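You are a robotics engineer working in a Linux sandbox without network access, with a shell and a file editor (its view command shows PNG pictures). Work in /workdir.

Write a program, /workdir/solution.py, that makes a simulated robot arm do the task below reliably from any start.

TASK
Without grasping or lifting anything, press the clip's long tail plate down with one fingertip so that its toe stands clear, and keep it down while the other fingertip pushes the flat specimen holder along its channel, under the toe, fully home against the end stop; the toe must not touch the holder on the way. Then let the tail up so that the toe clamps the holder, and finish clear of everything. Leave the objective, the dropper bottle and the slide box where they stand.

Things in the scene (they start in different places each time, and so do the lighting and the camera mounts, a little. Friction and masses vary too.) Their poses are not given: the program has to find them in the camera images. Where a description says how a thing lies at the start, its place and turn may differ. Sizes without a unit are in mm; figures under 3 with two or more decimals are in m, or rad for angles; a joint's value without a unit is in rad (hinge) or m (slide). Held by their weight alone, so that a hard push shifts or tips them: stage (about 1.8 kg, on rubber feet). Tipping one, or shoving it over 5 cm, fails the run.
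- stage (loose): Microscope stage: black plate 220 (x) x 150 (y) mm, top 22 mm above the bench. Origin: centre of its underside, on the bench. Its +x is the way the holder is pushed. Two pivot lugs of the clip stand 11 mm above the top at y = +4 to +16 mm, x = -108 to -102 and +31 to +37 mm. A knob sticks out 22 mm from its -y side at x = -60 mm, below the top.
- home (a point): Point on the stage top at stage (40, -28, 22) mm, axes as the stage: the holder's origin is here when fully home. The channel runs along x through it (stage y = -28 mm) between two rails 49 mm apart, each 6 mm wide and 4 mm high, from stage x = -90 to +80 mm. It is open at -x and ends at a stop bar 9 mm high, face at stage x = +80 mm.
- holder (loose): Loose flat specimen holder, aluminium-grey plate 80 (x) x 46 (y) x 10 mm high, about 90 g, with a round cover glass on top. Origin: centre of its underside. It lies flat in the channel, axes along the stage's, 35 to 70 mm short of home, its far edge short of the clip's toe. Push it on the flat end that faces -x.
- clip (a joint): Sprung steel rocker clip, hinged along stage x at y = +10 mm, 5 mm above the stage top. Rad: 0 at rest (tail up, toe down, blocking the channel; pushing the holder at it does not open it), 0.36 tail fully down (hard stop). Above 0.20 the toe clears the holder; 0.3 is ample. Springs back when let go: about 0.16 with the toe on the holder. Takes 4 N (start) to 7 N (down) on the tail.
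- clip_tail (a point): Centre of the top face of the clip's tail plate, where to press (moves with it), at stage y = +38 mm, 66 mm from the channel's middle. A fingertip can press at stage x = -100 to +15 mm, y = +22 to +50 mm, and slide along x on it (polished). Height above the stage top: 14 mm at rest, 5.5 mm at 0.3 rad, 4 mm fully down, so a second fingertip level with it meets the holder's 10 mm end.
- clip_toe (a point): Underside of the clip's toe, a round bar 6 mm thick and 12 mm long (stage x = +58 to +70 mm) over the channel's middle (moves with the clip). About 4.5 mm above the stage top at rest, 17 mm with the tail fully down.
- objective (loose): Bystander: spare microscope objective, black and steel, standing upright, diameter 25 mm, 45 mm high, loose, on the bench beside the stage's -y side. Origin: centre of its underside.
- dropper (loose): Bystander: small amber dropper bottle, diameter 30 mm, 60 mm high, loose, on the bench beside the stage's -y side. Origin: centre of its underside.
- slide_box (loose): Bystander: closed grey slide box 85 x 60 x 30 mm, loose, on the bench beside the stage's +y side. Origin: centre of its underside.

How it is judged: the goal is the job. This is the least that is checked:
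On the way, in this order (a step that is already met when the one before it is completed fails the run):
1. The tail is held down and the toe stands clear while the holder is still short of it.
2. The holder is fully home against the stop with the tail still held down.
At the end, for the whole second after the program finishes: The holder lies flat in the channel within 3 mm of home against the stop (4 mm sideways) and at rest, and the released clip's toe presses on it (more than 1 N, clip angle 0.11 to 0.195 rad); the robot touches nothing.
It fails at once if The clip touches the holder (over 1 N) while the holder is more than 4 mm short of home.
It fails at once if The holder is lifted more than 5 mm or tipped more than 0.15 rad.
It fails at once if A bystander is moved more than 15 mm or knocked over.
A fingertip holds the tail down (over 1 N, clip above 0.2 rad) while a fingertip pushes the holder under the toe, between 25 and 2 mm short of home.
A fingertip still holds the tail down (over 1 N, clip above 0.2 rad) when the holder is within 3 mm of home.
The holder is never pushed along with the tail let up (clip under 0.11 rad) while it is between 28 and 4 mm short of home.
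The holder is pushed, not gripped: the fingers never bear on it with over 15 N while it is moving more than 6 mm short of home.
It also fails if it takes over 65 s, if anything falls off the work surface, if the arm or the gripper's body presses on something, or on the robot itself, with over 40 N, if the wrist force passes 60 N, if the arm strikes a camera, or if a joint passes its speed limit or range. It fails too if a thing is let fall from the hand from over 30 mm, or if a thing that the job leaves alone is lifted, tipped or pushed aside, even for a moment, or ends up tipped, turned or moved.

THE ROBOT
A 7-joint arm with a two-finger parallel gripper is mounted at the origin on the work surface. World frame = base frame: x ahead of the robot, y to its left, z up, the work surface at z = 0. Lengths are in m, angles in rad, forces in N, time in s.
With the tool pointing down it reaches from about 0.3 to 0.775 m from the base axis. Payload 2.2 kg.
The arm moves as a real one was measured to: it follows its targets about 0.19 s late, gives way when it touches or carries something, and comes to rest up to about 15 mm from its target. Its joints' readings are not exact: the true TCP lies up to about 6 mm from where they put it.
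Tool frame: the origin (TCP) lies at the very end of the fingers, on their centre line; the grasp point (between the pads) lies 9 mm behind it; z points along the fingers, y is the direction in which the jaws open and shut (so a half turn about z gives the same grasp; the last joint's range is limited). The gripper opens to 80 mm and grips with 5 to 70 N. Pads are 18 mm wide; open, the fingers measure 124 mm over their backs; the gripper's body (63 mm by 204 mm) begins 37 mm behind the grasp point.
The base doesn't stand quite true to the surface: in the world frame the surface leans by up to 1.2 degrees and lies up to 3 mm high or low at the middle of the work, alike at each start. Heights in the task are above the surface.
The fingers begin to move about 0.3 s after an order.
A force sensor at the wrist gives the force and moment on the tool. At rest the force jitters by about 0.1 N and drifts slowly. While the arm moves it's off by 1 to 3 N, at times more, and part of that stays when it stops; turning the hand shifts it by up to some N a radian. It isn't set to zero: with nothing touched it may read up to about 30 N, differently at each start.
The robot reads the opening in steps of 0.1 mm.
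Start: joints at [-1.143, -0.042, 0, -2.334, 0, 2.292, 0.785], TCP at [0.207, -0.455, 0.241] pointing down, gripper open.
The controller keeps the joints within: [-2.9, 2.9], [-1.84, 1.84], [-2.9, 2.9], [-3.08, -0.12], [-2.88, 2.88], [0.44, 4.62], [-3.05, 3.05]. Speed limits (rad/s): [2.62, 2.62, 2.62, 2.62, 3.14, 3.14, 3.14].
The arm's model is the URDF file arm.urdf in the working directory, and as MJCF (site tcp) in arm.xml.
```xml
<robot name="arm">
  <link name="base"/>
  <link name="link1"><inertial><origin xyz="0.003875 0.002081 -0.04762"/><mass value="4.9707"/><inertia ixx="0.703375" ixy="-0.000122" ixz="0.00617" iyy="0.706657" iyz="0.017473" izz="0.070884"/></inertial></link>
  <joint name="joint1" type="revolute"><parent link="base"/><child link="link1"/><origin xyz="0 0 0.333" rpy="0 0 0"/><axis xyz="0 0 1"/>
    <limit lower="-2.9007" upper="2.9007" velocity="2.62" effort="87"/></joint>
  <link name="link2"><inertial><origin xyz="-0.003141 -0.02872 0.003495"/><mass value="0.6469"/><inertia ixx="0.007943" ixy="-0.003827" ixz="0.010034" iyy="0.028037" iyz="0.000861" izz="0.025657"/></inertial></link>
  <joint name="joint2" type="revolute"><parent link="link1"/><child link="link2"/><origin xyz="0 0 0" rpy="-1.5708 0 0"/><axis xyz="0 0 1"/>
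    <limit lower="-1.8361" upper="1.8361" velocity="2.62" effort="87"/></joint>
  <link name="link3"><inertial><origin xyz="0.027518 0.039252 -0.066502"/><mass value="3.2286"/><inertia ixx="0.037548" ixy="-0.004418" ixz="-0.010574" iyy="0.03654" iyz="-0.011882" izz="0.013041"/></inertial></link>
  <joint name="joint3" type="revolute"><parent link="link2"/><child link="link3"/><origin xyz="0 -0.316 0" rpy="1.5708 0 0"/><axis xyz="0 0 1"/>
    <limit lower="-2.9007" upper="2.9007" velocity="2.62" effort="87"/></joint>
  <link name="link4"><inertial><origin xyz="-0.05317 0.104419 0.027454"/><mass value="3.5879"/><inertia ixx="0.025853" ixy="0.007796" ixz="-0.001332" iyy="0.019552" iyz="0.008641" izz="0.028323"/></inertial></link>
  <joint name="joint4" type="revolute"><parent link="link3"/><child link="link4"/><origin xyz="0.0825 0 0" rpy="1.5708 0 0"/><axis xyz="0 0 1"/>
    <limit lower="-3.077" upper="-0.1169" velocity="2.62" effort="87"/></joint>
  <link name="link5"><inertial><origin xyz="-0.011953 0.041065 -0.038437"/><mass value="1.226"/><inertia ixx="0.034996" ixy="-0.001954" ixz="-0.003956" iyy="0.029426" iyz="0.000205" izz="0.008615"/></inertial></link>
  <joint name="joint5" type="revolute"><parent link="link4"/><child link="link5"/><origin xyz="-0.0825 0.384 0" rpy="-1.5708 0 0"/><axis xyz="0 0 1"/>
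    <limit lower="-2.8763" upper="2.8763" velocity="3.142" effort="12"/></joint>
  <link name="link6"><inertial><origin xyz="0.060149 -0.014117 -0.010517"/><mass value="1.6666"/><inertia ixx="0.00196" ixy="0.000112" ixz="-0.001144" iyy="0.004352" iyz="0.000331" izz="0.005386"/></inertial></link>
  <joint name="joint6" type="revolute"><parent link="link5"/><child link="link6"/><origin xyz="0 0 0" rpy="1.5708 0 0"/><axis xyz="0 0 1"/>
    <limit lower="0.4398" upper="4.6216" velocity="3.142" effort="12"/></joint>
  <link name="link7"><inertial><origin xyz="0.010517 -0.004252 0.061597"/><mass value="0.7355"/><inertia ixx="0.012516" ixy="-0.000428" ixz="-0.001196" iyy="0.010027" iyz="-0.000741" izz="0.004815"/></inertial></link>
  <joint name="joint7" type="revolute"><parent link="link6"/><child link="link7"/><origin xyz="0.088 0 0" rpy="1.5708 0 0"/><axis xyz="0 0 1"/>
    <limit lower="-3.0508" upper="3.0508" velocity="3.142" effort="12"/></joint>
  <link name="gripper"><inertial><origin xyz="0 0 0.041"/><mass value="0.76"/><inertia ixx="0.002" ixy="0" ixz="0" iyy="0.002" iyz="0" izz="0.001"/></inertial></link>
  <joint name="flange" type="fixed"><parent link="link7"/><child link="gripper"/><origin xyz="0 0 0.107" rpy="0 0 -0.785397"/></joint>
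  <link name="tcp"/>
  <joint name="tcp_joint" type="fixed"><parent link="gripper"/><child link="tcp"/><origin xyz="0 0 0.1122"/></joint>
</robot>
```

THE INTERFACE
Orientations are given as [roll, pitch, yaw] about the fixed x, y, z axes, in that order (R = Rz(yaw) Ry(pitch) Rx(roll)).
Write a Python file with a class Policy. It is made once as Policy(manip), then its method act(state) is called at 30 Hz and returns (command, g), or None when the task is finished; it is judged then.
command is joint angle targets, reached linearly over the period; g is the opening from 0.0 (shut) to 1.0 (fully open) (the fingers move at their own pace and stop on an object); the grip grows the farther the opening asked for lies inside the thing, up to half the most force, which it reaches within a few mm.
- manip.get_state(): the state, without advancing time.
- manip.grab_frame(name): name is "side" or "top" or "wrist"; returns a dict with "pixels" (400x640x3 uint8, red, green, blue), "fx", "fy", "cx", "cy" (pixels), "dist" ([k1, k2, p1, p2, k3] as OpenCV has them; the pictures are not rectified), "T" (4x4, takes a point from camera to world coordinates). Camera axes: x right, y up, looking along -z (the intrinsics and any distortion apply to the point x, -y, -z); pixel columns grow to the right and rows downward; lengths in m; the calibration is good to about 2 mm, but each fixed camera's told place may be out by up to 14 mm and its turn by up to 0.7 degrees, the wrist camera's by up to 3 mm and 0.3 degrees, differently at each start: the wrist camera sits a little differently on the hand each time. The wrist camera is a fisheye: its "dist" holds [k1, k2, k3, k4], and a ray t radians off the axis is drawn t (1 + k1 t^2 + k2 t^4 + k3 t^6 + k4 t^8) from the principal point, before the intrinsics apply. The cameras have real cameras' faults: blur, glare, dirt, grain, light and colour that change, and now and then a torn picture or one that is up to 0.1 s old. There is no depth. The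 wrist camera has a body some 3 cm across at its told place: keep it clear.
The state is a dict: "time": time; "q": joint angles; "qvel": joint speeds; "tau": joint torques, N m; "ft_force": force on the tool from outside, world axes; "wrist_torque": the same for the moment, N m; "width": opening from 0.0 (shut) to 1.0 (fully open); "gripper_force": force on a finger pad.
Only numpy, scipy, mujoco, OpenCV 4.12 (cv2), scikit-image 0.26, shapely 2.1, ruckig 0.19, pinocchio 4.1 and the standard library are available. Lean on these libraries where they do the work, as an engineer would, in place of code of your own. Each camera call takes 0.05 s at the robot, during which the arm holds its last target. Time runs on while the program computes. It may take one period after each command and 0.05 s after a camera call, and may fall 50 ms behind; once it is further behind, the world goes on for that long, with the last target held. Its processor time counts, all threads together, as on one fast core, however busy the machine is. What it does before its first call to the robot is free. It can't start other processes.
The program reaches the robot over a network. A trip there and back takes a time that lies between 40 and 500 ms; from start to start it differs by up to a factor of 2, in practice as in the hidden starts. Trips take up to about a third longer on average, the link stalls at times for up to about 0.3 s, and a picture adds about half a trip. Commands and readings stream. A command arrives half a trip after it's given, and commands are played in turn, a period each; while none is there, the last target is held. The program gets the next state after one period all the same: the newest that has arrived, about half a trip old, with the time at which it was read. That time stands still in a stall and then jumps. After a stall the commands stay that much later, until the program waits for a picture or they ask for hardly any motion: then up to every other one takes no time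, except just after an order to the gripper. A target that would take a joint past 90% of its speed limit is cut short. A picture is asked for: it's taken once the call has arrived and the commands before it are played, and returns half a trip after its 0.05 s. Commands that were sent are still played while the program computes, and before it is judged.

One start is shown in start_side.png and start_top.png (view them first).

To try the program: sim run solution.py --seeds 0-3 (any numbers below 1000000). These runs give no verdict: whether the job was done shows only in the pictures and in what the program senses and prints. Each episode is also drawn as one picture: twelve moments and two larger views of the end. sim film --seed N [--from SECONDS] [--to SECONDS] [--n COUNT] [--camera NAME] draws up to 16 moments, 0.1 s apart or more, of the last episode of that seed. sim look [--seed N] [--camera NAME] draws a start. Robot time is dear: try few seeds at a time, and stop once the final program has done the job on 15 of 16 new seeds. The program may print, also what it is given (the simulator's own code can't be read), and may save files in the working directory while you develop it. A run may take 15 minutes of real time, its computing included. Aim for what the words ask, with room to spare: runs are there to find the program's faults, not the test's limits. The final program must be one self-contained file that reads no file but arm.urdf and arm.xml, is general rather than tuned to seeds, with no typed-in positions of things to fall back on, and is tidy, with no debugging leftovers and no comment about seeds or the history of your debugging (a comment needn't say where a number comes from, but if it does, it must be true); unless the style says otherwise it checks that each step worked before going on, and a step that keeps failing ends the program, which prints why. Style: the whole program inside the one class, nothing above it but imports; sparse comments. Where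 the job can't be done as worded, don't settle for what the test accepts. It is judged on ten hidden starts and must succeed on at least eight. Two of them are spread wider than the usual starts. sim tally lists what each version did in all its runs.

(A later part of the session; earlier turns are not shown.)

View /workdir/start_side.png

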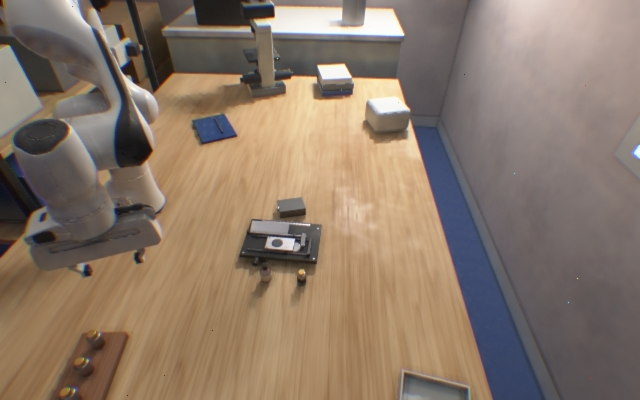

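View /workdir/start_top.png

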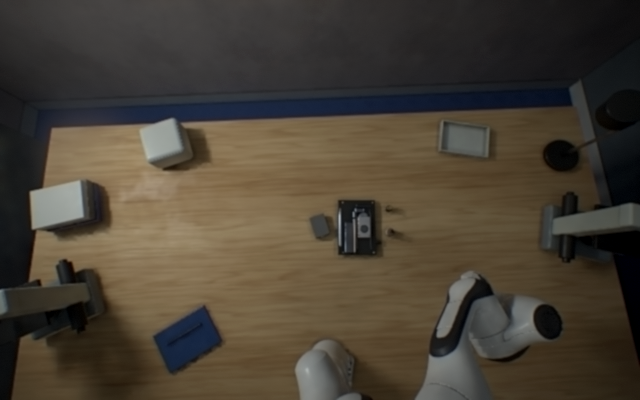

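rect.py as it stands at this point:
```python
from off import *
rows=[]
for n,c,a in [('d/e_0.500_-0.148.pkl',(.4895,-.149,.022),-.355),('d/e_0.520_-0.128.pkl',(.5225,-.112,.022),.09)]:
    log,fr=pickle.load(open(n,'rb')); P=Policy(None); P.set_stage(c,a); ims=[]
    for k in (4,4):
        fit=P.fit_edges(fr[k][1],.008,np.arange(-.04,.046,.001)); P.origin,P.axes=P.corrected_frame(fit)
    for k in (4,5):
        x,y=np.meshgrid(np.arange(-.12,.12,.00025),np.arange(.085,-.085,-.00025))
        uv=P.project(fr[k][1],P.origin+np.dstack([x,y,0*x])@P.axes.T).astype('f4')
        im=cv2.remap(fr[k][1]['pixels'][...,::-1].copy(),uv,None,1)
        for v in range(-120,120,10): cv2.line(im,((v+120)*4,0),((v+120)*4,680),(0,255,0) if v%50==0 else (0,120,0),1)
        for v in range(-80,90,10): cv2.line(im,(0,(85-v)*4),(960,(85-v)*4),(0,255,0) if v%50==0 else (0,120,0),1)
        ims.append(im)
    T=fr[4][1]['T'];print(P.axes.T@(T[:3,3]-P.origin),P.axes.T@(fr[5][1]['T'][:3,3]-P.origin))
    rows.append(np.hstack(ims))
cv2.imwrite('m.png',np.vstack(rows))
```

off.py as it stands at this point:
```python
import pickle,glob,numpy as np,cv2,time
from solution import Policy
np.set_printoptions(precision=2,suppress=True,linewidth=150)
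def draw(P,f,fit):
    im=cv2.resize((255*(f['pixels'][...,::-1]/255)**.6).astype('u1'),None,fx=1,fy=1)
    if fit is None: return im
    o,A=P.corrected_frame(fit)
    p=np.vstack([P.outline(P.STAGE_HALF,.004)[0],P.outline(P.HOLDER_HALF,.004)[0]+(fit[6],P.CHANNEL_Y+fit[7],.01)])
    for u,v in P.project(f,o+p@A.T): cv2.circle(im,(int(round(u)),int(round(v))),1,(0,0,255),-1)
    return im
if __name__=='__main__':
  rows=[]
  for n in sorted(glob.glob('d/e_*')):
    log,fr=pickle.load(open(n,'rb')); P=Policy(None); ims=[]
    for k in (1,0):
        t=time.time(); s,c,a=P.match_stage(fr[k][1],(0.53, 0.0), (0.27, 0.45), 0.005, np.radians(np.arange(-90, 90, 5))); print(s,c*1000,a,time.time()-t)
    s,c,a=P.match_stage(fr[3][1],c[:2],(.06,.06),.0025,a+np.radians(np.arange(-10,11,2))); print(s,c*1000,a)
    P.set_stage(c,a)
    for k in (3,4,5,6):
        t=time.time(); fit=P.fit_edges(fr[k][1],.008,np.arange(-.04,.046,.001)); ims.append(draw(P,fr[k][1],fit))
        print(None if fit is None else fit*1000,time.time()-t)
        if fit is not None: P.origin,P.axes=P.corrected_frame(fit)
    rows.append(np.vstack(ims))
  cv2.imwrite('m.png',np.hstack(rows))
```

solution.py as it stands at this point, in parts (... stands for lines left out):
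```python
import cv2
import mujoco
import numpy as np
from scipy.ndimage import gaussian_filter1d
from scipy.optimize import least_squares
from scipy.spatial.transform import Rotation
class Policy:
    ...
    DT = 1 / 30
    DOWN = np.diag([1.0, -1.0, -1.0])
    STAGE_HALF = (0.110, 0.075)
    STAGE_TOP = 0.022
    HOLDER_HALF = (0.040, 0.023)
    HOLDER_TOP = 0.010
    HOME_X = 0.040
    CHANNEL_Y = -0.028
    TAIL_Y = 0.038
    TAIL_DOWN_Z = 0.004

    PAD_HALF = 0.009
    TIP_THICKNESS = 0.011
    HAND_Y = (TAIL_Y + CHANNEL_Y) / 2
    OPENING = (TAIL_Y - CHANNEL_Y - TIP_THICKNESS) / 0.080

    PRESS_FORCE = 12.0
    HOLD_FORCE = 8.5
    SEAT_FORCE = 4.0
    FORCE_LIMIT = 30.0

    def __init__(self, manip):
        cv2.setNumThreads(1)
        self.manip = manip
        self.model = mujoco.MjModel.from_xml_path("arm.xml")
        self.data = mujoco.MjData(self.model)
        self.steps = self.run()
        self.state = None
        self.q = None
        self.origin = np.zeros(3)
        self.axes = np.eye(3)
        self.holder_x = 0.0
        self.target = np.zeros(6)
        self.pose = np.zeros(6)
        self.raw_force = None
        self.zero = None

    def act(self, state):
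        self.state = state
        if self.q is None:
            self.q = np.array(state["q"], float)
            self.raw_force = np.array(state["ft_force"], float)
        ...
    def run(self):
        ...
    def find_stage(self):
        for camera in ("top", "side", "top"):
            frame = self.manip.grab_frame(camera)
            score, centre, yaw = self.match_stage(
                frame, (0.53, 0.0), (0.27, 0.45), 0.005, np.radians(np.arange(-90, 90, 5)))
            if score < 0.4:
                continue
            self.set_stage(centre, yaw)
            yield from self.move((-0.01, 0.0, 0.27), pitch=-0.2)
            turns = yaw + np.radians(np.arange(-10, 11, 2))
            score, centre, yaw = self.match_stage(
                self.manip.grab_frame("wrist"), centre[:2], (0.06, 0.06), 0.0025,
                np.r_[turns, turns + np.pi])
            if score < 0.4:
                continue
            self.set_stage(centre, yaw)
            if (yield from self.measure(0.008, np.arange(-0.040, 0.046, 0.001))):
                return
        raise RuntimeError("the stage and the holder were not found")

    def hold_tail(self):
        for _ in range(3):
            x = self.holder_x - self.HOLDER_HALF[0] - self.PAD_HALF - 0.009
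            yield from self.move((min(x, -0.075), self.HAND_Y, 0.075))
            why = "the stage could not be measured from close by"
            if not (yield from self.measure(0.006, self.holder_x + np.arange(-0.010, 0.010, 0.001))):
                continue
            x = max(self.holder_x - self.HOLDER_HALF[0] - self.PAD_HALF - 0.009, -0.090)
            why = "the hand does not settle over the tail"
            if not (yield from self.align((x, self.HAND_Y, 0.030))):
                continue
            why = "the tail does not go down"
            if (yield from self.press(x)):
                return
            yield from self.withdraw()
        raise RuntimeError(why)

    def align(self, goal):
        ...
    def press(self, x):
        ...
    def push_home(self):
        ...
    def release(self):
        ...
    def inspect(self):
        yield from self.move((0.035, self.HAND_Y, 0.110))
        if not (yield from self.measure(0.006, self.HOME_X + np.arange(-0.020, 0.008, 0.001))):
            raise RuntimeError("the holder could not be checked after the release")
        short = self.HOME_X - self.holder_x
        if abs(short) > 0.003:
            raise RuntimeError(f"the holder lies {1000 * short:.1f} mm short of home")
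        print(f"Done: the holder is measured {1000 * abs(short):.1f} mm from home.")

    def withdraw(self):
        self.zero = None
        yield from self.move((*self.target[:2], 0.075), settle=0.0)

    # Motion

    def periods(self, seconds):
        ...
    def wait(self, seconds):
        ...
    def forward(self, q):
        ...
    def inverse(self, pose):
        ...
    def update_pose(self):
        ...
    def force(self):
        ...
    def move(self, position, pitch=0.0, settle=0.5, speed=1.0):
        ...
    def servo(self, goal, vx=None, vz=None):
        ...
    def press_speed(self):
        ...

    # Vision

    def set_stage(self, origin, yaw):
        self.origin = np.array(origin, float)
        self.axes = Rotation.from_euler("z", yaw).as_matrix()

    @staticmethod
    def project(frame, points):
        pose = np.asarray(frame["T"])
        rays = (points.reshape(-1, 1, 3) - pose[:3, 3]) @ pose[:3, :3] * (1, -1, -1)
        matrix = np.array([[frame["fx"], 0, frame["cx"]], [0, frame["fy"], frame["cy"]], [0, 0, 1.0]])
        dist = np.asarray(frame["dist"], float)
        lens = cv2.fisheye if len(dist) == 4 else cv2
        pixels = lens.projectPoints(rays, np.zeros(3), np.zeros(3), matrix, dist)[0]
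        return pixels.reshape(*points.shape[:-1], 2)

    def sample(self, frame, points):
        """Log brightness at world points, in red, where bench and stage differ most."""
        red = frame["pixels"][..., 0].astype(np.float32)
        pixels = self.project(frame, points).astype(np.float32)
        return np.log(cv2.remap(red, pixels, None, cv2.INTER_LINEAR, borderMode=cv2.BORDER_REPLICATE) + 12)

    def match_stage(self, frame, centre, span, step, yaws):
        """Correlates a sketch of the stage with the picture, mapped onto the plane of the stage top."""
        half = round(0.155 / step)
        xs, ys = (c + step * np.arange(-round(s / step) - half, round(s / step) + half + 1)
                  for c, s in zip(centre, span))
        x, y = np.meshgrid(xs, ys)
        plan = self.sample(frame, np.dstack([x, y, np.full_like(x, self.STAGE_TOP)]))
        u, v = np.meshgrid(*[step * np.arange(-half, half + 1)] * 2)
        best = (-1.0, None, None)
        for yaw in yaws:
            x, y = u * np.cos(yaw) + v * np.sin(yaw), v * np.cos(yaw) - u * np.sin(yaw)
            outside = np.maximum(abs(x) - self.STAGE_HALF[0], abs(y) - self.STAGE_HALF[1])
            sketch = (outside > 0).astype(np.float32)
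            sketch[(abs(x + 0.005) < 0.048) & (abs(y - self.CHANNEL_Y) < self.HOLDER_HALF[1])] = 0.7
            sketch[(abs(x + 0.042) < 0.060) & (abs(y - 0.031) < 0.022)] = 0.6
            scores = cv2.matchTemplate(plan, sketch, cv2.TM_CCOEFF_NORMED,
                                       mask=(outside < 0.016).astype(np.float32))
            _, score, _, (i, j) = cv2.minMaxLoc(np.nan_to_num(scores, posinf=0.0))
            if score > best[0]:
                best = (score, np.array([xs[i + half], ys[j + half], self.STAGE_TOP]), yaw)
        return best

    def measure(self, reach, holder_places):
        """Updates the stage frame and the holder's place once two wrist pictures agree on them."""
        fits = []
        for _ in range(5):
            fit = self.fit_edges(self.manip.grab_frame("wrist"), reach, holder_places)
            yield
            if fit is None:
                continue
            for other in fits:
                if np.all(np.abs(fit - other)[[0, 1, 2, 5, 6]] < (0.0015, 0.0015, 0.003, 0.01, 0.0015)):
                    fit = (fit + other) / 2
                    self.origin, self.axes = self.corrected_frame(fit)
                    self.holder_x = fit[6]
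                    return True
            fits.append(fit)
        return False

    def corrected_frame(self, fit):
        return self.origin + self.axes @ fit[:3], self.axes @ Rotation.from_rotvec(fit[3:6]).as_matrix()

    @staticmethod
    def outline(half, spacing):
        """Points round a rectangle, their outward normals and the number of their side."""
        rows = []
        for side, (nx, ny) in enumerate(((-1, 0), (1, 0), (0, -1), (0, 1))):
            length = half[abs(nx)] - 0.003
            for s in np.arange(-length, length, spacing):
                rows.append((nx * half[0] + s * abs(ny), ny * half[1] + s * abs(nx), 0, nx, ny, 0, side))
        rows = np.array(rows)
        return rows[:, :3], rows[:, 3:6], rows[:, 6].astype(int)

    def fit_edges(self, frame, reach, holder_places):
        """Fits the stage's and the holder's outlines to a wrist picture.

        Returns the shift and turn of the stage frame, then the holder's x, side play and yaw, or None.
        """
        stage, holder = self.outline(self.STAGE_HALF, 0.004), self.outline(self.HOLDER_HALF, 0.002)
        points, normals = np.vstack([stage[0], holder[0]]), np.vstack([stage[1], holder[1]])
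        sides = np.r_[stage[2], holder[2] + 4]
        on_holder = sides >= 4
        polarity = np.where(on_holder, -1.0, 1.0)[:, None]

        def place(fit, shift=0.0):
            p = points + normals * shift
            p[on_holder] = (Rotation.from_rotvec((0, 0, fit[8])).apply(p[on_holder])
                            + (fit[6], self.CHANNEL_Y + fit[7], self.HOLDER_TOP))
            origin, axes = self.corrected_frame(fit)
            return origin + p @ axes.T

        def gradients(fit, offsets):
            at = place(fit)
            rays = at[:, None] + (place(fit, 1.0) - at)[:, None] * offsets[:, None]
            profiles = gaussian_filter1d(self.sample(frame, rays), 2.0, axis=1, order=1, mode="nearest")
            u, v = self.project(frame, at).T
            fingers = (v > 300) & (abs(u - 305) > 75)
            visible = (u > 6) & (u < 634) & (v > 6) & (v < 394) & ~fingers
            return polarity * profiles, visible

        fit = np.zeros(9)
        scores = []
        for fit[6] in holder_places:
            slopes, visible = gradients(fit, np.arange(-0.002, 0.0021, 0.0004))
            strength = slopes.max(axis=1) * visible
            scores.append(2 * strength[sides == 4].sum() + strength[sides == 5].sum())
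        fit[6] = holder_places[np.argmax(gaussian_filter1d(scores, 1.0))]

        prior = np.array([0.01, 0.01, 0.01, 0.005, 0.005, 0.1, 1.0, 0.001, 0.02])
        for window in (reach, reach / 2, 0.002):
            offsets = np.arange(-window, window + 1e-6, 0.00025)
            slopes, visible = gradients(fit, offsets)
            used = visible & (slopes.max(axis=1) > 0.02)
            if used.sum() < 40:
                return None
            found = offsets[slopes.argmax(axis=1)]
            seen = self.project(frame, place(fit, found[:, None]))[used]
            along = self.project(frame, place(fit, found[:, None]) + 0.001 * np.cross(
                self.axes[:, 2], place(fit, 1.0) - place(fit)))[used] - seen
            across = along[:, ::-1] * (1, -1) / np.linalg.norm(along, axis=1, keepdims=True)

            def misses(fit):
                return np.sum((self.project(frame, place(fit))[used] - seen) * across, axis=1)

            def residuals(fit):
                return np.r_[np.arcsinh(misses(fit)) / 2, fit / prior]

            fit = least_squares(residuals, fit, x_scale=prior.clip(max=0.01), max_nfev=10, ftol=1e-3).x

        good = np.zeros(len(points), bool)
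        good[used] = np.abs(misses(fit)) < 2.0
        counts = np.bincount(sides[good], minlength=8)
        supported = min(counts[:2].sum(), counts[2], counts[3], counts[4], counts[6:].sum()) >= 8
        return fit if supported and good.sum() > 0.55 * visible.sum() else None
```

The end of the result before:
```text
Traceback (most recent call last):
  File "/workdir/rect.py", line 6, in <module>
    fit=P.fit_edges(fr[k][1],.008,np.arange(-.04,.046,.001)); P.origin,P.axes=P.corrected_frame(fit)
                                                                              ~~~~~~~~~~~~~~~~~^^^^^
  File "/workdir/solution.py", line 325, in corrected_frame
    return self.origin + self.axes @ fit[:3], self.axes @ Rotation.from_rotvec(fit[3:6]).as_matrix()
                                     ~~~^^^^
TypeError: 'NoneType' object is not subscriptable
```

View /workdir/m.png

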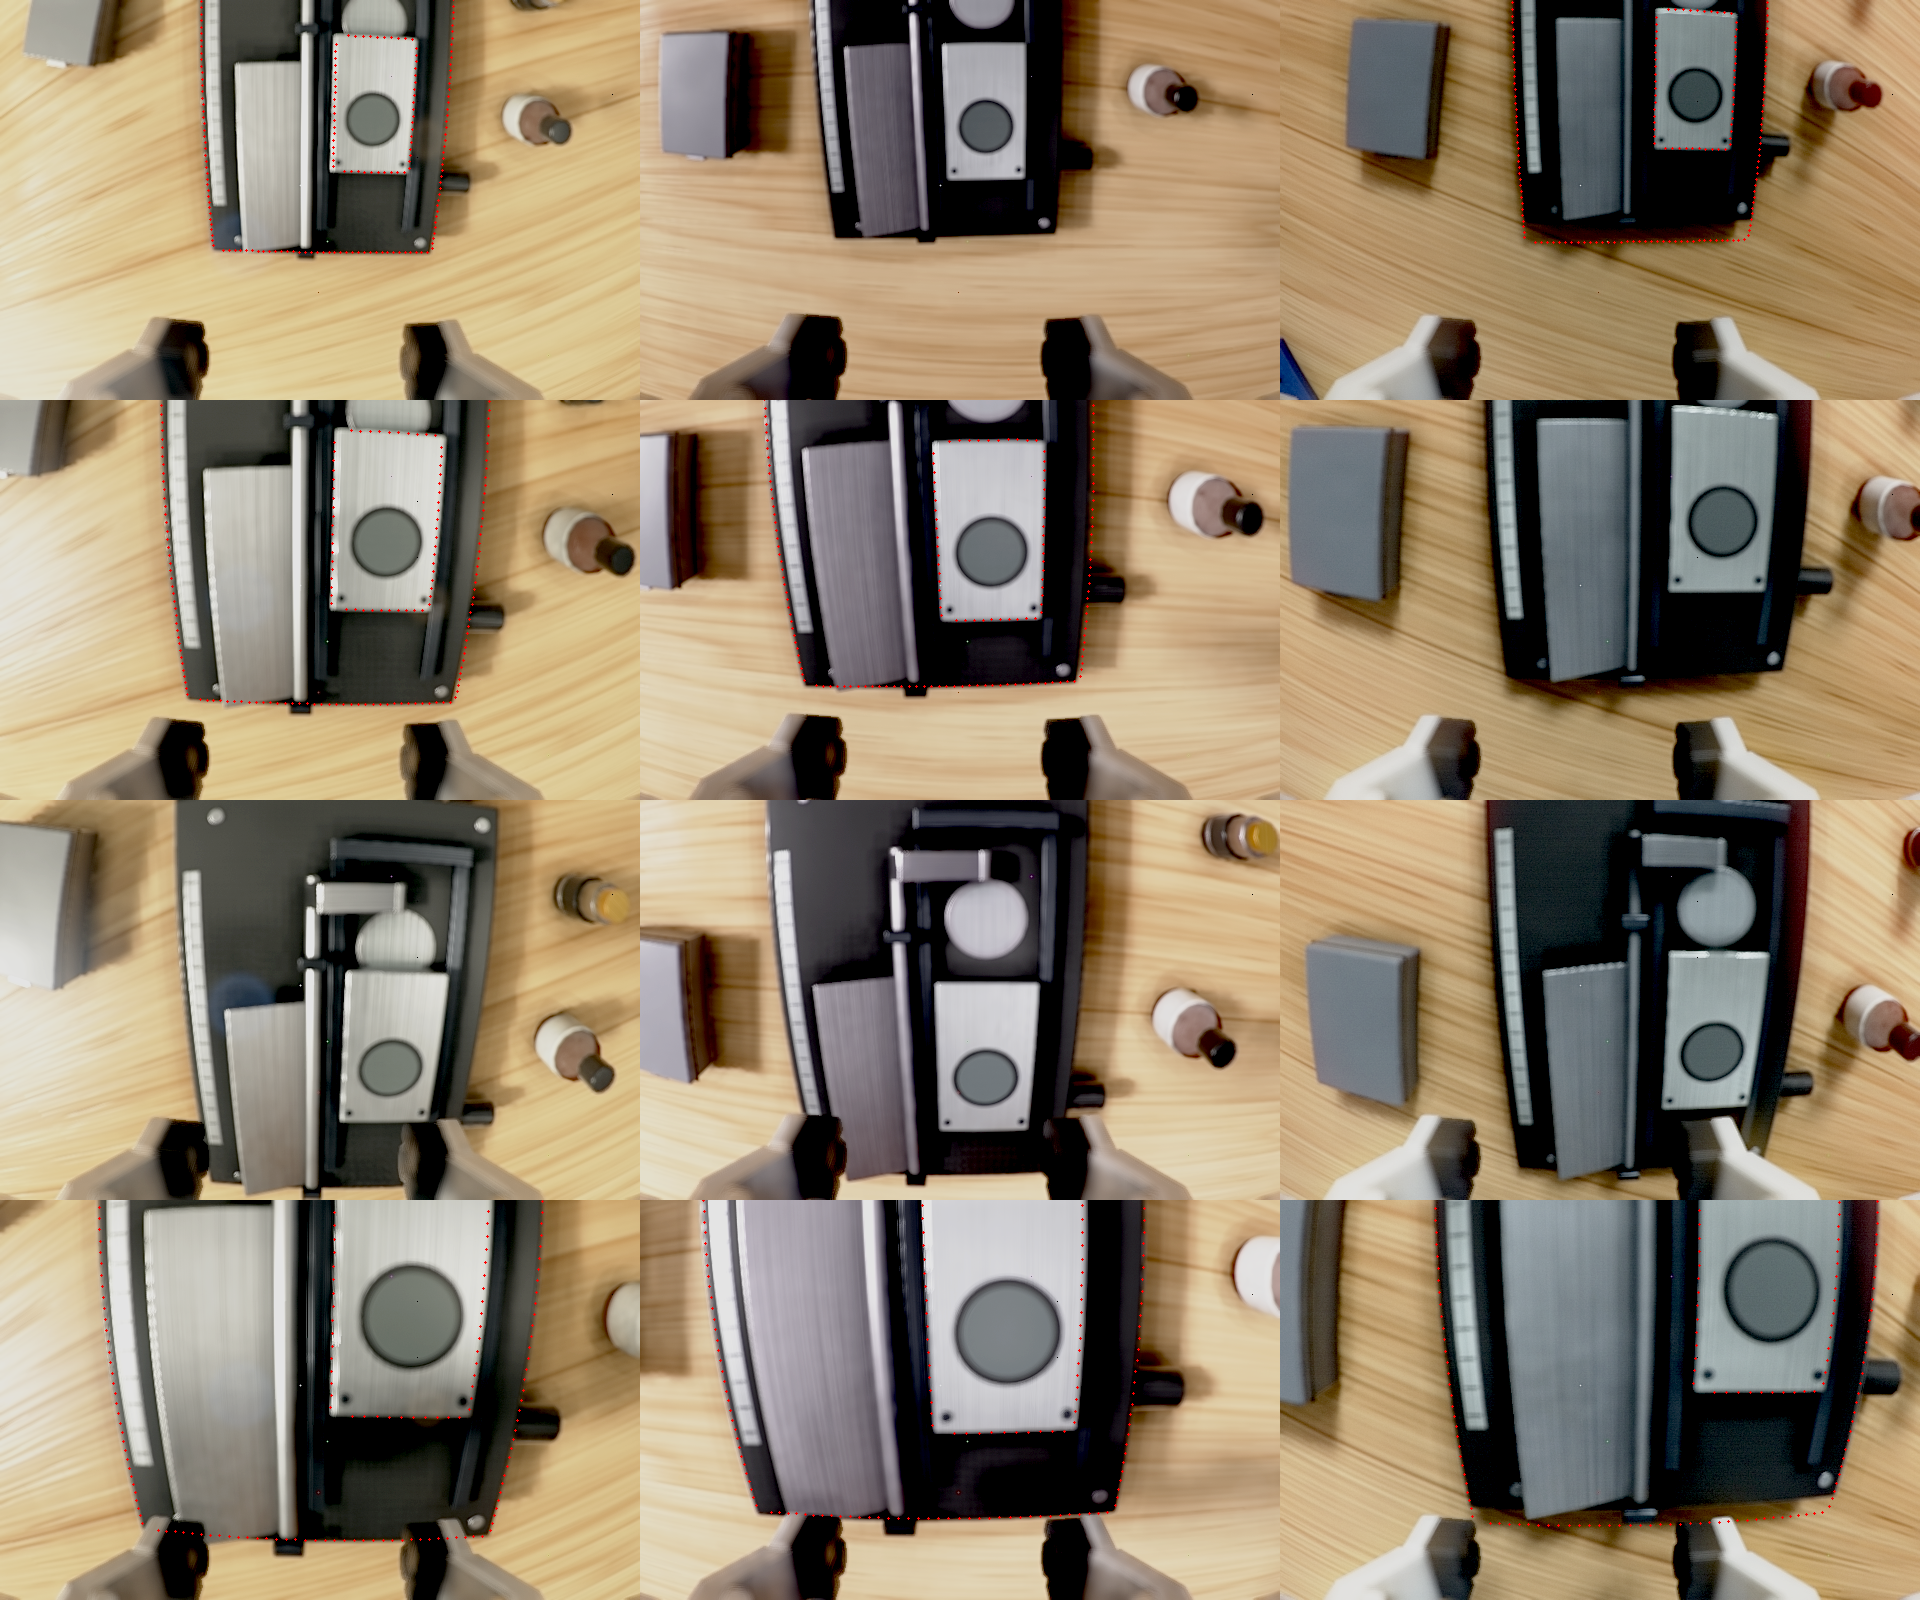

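```bash
cd /workdir; sed -i 's/; P.origin,P.axes=P.corrected_frame(fit)/; print(fit)\n        if fit is not None: P.origin,P.axes=P.corrected_frame(fit)/; s/for k in (4,4)/for k in (3,4,4)/' rect.py; python rect.py
```

View /workdir/m.png

```text
[-0.   -0.   -0.   -0.    0.   -0.   -0.01  0.   -0.01]
[-0.    0.    0.   -0.01  0.    0.01 -0.01  0.   -0.01]
[ 0.    0.    0.   -0.01  0.   -0.   -0.01  0.   -0.01]
[ 0.02 -0.    0.19] [0.08 0.   0.19]
None
None
None
[ 0.01 -0.02  0.19] [ 0.07 -0.02  0.19]
```

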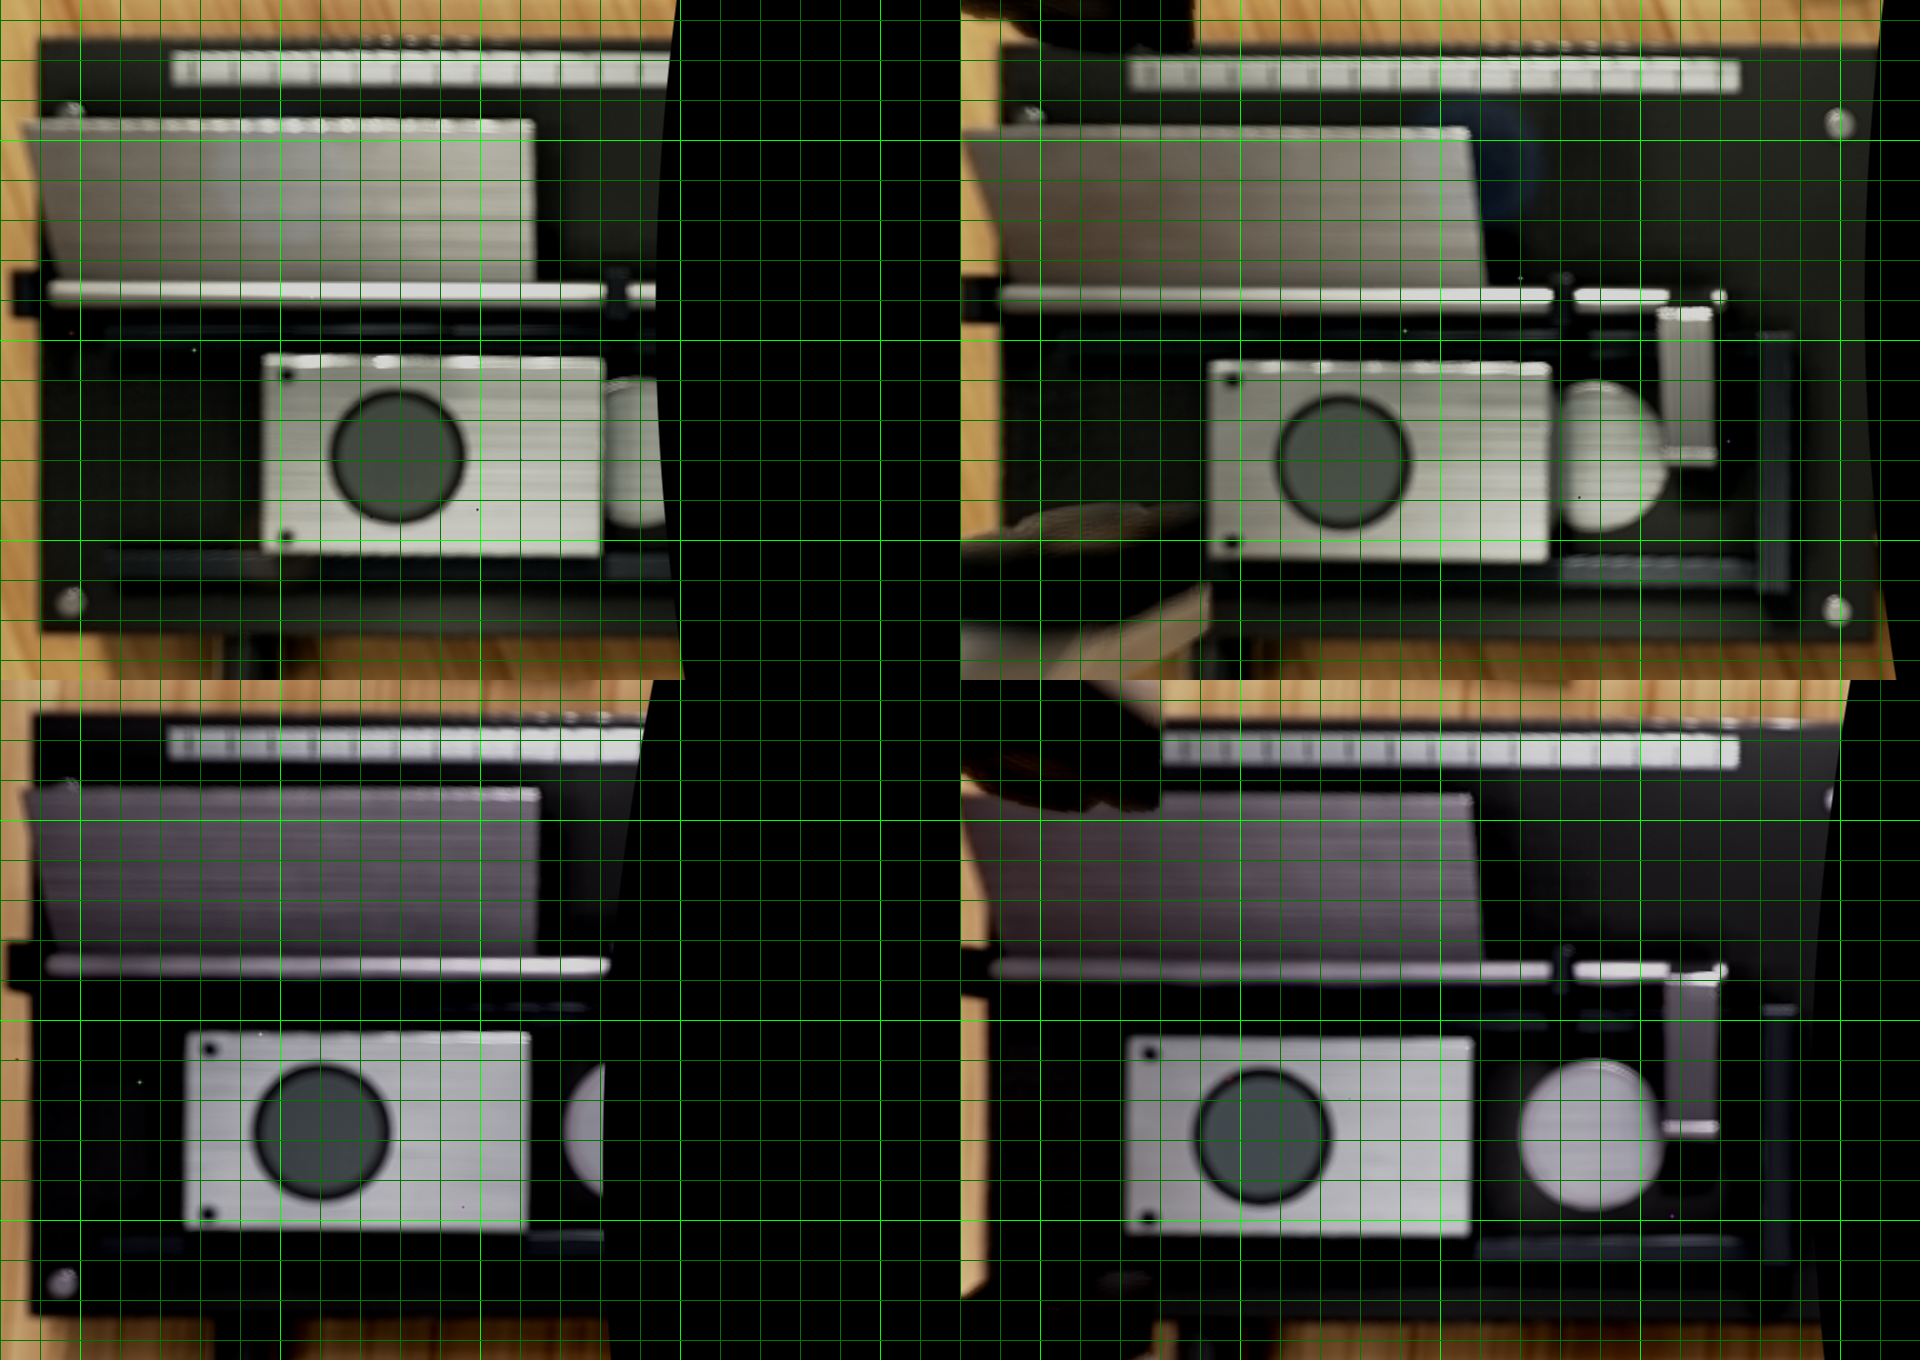

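```bash
cd /workdir; python - <<'E'
s=open('solution.py').read()
i=s.index('    @staticmethod\n    def outline')
s=s[:i]+'''    @staticmethod
    def outline(half, spacing):
        """Points round a rectangle, their outward normals and their side (0 to 3: -x, +x, -y, +y)."""
        rows = []
        for side, (nx, ny) in enumerate(((-1, 0), (1, 0), (0, -1), (0, 1))):
            length = half[abs(nx)] - 0.002
            for s in np.linspace(-length, length, max(6, round(2 * length / spacing))):
                rows.append((nx * half[0] + s * abs(ny), ny * half[1] + s * abs(nx), 0, nx, ny, 0, side))
        rows = np.array(rows)
        return rows[:, :3], rows[:, 3:6], rows[:, 6].astype(int)

    def edge_points(self, fit, shift=0.0):
        """World places of the model's edge points, each moved outwards by its shift."""
        p = self.points + self.normals * shift
        holder, tail = self.parts == "holder", self.parts == "tail"
        p[self.parts == "scale"] += (0.0, self.SCALE_Y, 0.0)
        p[holder] = (Rotation.from_rotvec((0, 0, fit[8])).apply(p[holder])
                     + (fit[6], self.CHANNEL_Y + fit[7], self.HOLDER_TOP))
        p[tail] = (Rotation.from_rotvec((self.CLIP_RANGE - fit[9], 0, 0)).apply(p[tail] + self.TAIL_CENTRE)
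                   + self.HINGE)
        origin, axes = self.corrected_frame(fit)
        return origin + p @ axes.T

    def edge_slopes(self, frame, fit, offsets):
        """Contrast across each edge point at the given offsets, and whether the point is in view."""
        at = self.edge_points(fit)
        rays = at[:, None] + (self.edge_points(fit, 1.0) - at)[:, None] * offsets[:, None]
        slopes = gaussian_filter1d(self.sample(frame, rays), 2.0, axis=1, order=1, mode="nearest")
        slopes[self.parts != "stage"] *= -1
        u, v = self.project(frame, at).T
        fingers = (v > 300) & (abs(u - 305) > 75)
        hidden = (self.parts == "tail") & (self.sides % 2 == 0)
        return slopes, (u > 6) & (u < 634) & (v > 6) & (v < 394) & ~fingers & ~hidden

    def fit_edges(self, frame, holder_places, clip_angle):
        """Fits the outlines of stage, scale, tail and holder to a wrist picture.

        Returns the shift and turn of the stage frame, the holder's x, side play and yaw, and the
        clip's angle; None if the picture does not bear the fit out.
        """
        holder = self.parts == "holder"
        start = np.r_[np.zeros(9), clip_angle]
        scores = []
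        for x in holder_places:
            start[6] = x
            slopes, visible = self.edge_slopes(frame, start, np.arange(-0.002, 0.0021, 0.0004))
            scores.append((slopes.max(axis=1) * visible)[holder & (self.sides < 2)].sum())
        start[6] = holder_places[np.argmax(gaussian_filter1d(scores, 1.0))]

        fit = start
        spread = np.array([0.01, 0.01, 0.01, 0.005, 0.005, 0.1, 0.01, 0.001, 0.02, 0.05])
        for window in (0.006, 0.004, 0.002, 0.002):
            offsets = np.arange(-window, window + 1e-6, 0.00025)
            slopes, visible = self.edge_slopes(frame, fit, offsets)
            peaks = slopes.argmax(axis=1)
            used = visible & (slopes.max(axis=1) > 0.015) & (peaks > 0) & (peaks < len(offsets) - 1)
            if window > 0.002:
                # Shadows on the bench mimic the stage's outline, so it only joins in at the end.
                used &= self.parts != "stage"
            if used.sum() < 30:
                return None
            found = self.edge_points(fit, offsets[peaks, None])
            tangents = np.cross(self.axes[:, 2], self.edge_points(fit, 1.0) - self.edge_points(fit))
            seen = self.project(frame, found[used])
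            along = self.project(frame, (found + 0.001 * tangents)[used]) - seen
            across = along[:, ::-1] * (1, -1) / np.linalg.norm(along, axis=1, keepdims=True)

            def misses(guess):
                return np.sum((self.project(frame, self.edge_points(guess)[used]) - seen) * across, axis=1)

            def residuals(guess):
                return np.r_[np.arcsinh(misses(guess)) / 2, (guess - start) / spread]

            fit = least_squares(residuals, fit, x_scale=spread, max_nfev=15, ftol=1e-3).x

        good = np.zeros(len(used), bool)
        good[used] = np.abs(misses(fit)) < 2.0
        needed = (holder & (self.sides == 0), holder & (self.sides >= 2), self.parts == "scale",
                  ~holder & (self.sides < 2))
        supported = all(good[group].sum() >= 8 for group in needed)
        return fit if supported and good.sum() > 0.5 * visible.sum() else None
'''
s=s.replace('''    TAIL_DOWN_Z = 0.004
''','''    TAIL_DOWN_Z = 0.004
    TAIL_HALF = (0.0575, 0.019)
    TAIL_CENTRE = (-0.0425, 0.0235, -0.001)  # from the hinge, with the tail down
    HINGE = (0.0, 0.010, 0.005)
    CLIP_RANGE = 0.36
    CLIP_CLAMPING = 0.16
    SCALE_HALF = (0.076, 0.004)  # the white scale along the stage's +y edge
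    SCALE_Y = 0.068
''')
s=s.replace('''        self.zero = None

    def act''','''        self.zero = None
        outlines = {"stage": self.outline(self.STAGE_HALF, 0.005), "scale": self.outline(self.SCALE_HALF, 0.005),
                    "tail": self.outline(self.TAIL_HALF, 0.003), "holder": self.outline(self.HOLDER_HALF, 0.0025)}
        self.points, self.normals, self.sides = (np.concatenate(a) for a in zip(*outlines.values()))
        self.parts = np.repeat(list(outlines), [len(o[0]) for o in outlines.values()])

    def act''')
s=s.replace("def measure(self, reach, holder_places)","def measure(self, holder_places, clip_angle=0.0)").replace('"wrist"), reach, holder_places)','"wrist"), holder_places, clip_angle)')
s=s.replace("self.measure(0.008, ","self.measure(").replace("self.measure(0.006, ","self.measure(").replace("np.arange(-0.020, 0.008, 0.001))","np.arange(-0.020, 0.008, 0.001), self.CLIP_CLAMPING)")
s=s.replace("self.holder_x = fit[6]\n","self.holder_x, self.clip_angle = fit[6], fit[9]\n").replace("        self.holder_x = 0.0\n","        self.holder_x = 0.0\n        self.clip_angle = 0.0\n")
s=s.replace('''        for camera in ("top", "side", "top"):
            frame = self.manip.grab_frame(camera)''','''        for _ in range(3):
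            frame = self.manip.grab_frame("top")''')
s=s.replace('''abs(y - 0.031) < 0.022)] = 0.6
''','''abs(y - 0.031) < 0.022)] = 0.6
            sketch[(abs(x) < self.SCALE_HALF[0]) & (abs(y - self.SCALE_Y) < self.SCALE_HALF[1])] = 0.8
            sketch[np.hypot(x - self.HOME_X, y - self.CHANNEL_Y) < 0.018] = 0.7
''').replace("abs(x + 0.005) < 0.048","abs(x + 0.012) < 0.042")
open('solution.py','w').write(s)
s=open('off.py').read()
a=s.index("    o,A=");b=s.index("    return im\nif")
s=s[:a]+"    for u,v in P.project(f,P.edge_points(fit)): cv2.circle(im,(int(round(u)),int(round(v))),1,(0,0,255),-1)\n"+s[b:]
s=s.replace(".008,np.arange(-.04,.046,.001)","np.arange(-.04,.046,.001),0.")
open('off.py','w').write(s)
E
python off.py
```

View /workdir/m.png

```text
0.39896899461746216 [505. 305.  22.] -1.5707963267948966 0.22991251945495605
0.8068482875823975 [ 500. -145.   22.] -0.3490658503988659 0.21369242668151855
0.6257421374320984 [ 487.5 -147.5   22. ] -0.3490658503988659
[  2.33  -0.93   1.11  -4.96  -1.1  -10.7   -9.96   0.46  -5.33  45.39] 0.16198062896728516
[-0.33  0.58  2.77 -7.16 -3.53  1.53 -9.51  2.2  -2.95 15.77] 0.15300917625427246
[ 1.01 -1.52  0.89 -6.95 -2.17 -3.46 -9.11  2.94 -2.03 16.45] 0.14861345291137695
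[-1.66  2.88 -0.63  0.64 -0.55  4.64 -8.6   2.57 -4.9  66.68] 0.15870118141174316
0.4071933627128601 [ 470. -260.   22.] 1.3962634015954636 0.22323322296142578
0.7193199396133423 [ 520. -120.   22.] 0.08726646259971647 0.2085871696472168
0.5661211013793945 [ 520.  -112.5   22. ] 0.08726646259971647
[  1.44  -0.79   1.46  -4.11  -0.37  -3.08 -27.19   0.56  -2.46  10.78] 0.20255041122436523
[  0.79  -0.21   3.54  -4.91  -6.65   0.04 -27.19   2.14  -0.87 -10.71] 0.15971589088439941
[  0.16  -1.31   0.31  -3.96   0.86  -3.72 -26.63   2.22   1.39  -2.19] 0.15224266052246094
[  0.27   3.16  -1.04  -1.48  -3.5   -0.09 -27.54   1.42   4.7   59.76] 0.16322755813598633
0.587066113948822 [605. 205.  22.] 0.3490658503988659 0.21899914741516113
0.697210431098938 [590. 240.  22.] 0.4363323129985824 0.20223426818847656
0.6479464769363403 [597.5 217.5  22. ] 0.4014257279586958
[ -2.24  -0.61   4.2    1.12   0.08  14.01  -7.24   0.76  -2.9  -70.87] 0.15591216087341309
[  1.86   0.25   2.55   0.68   0.27   0.54  -9.11   2.1   -1.31 -35.9 ] 0.15386271476745605
None 0.15630125999450684
[  0.37   1.24  -0.43   0.53  -0.54   3.82  -9.83   2.31  -4.27 -43.05] 0.15909910202026367
```

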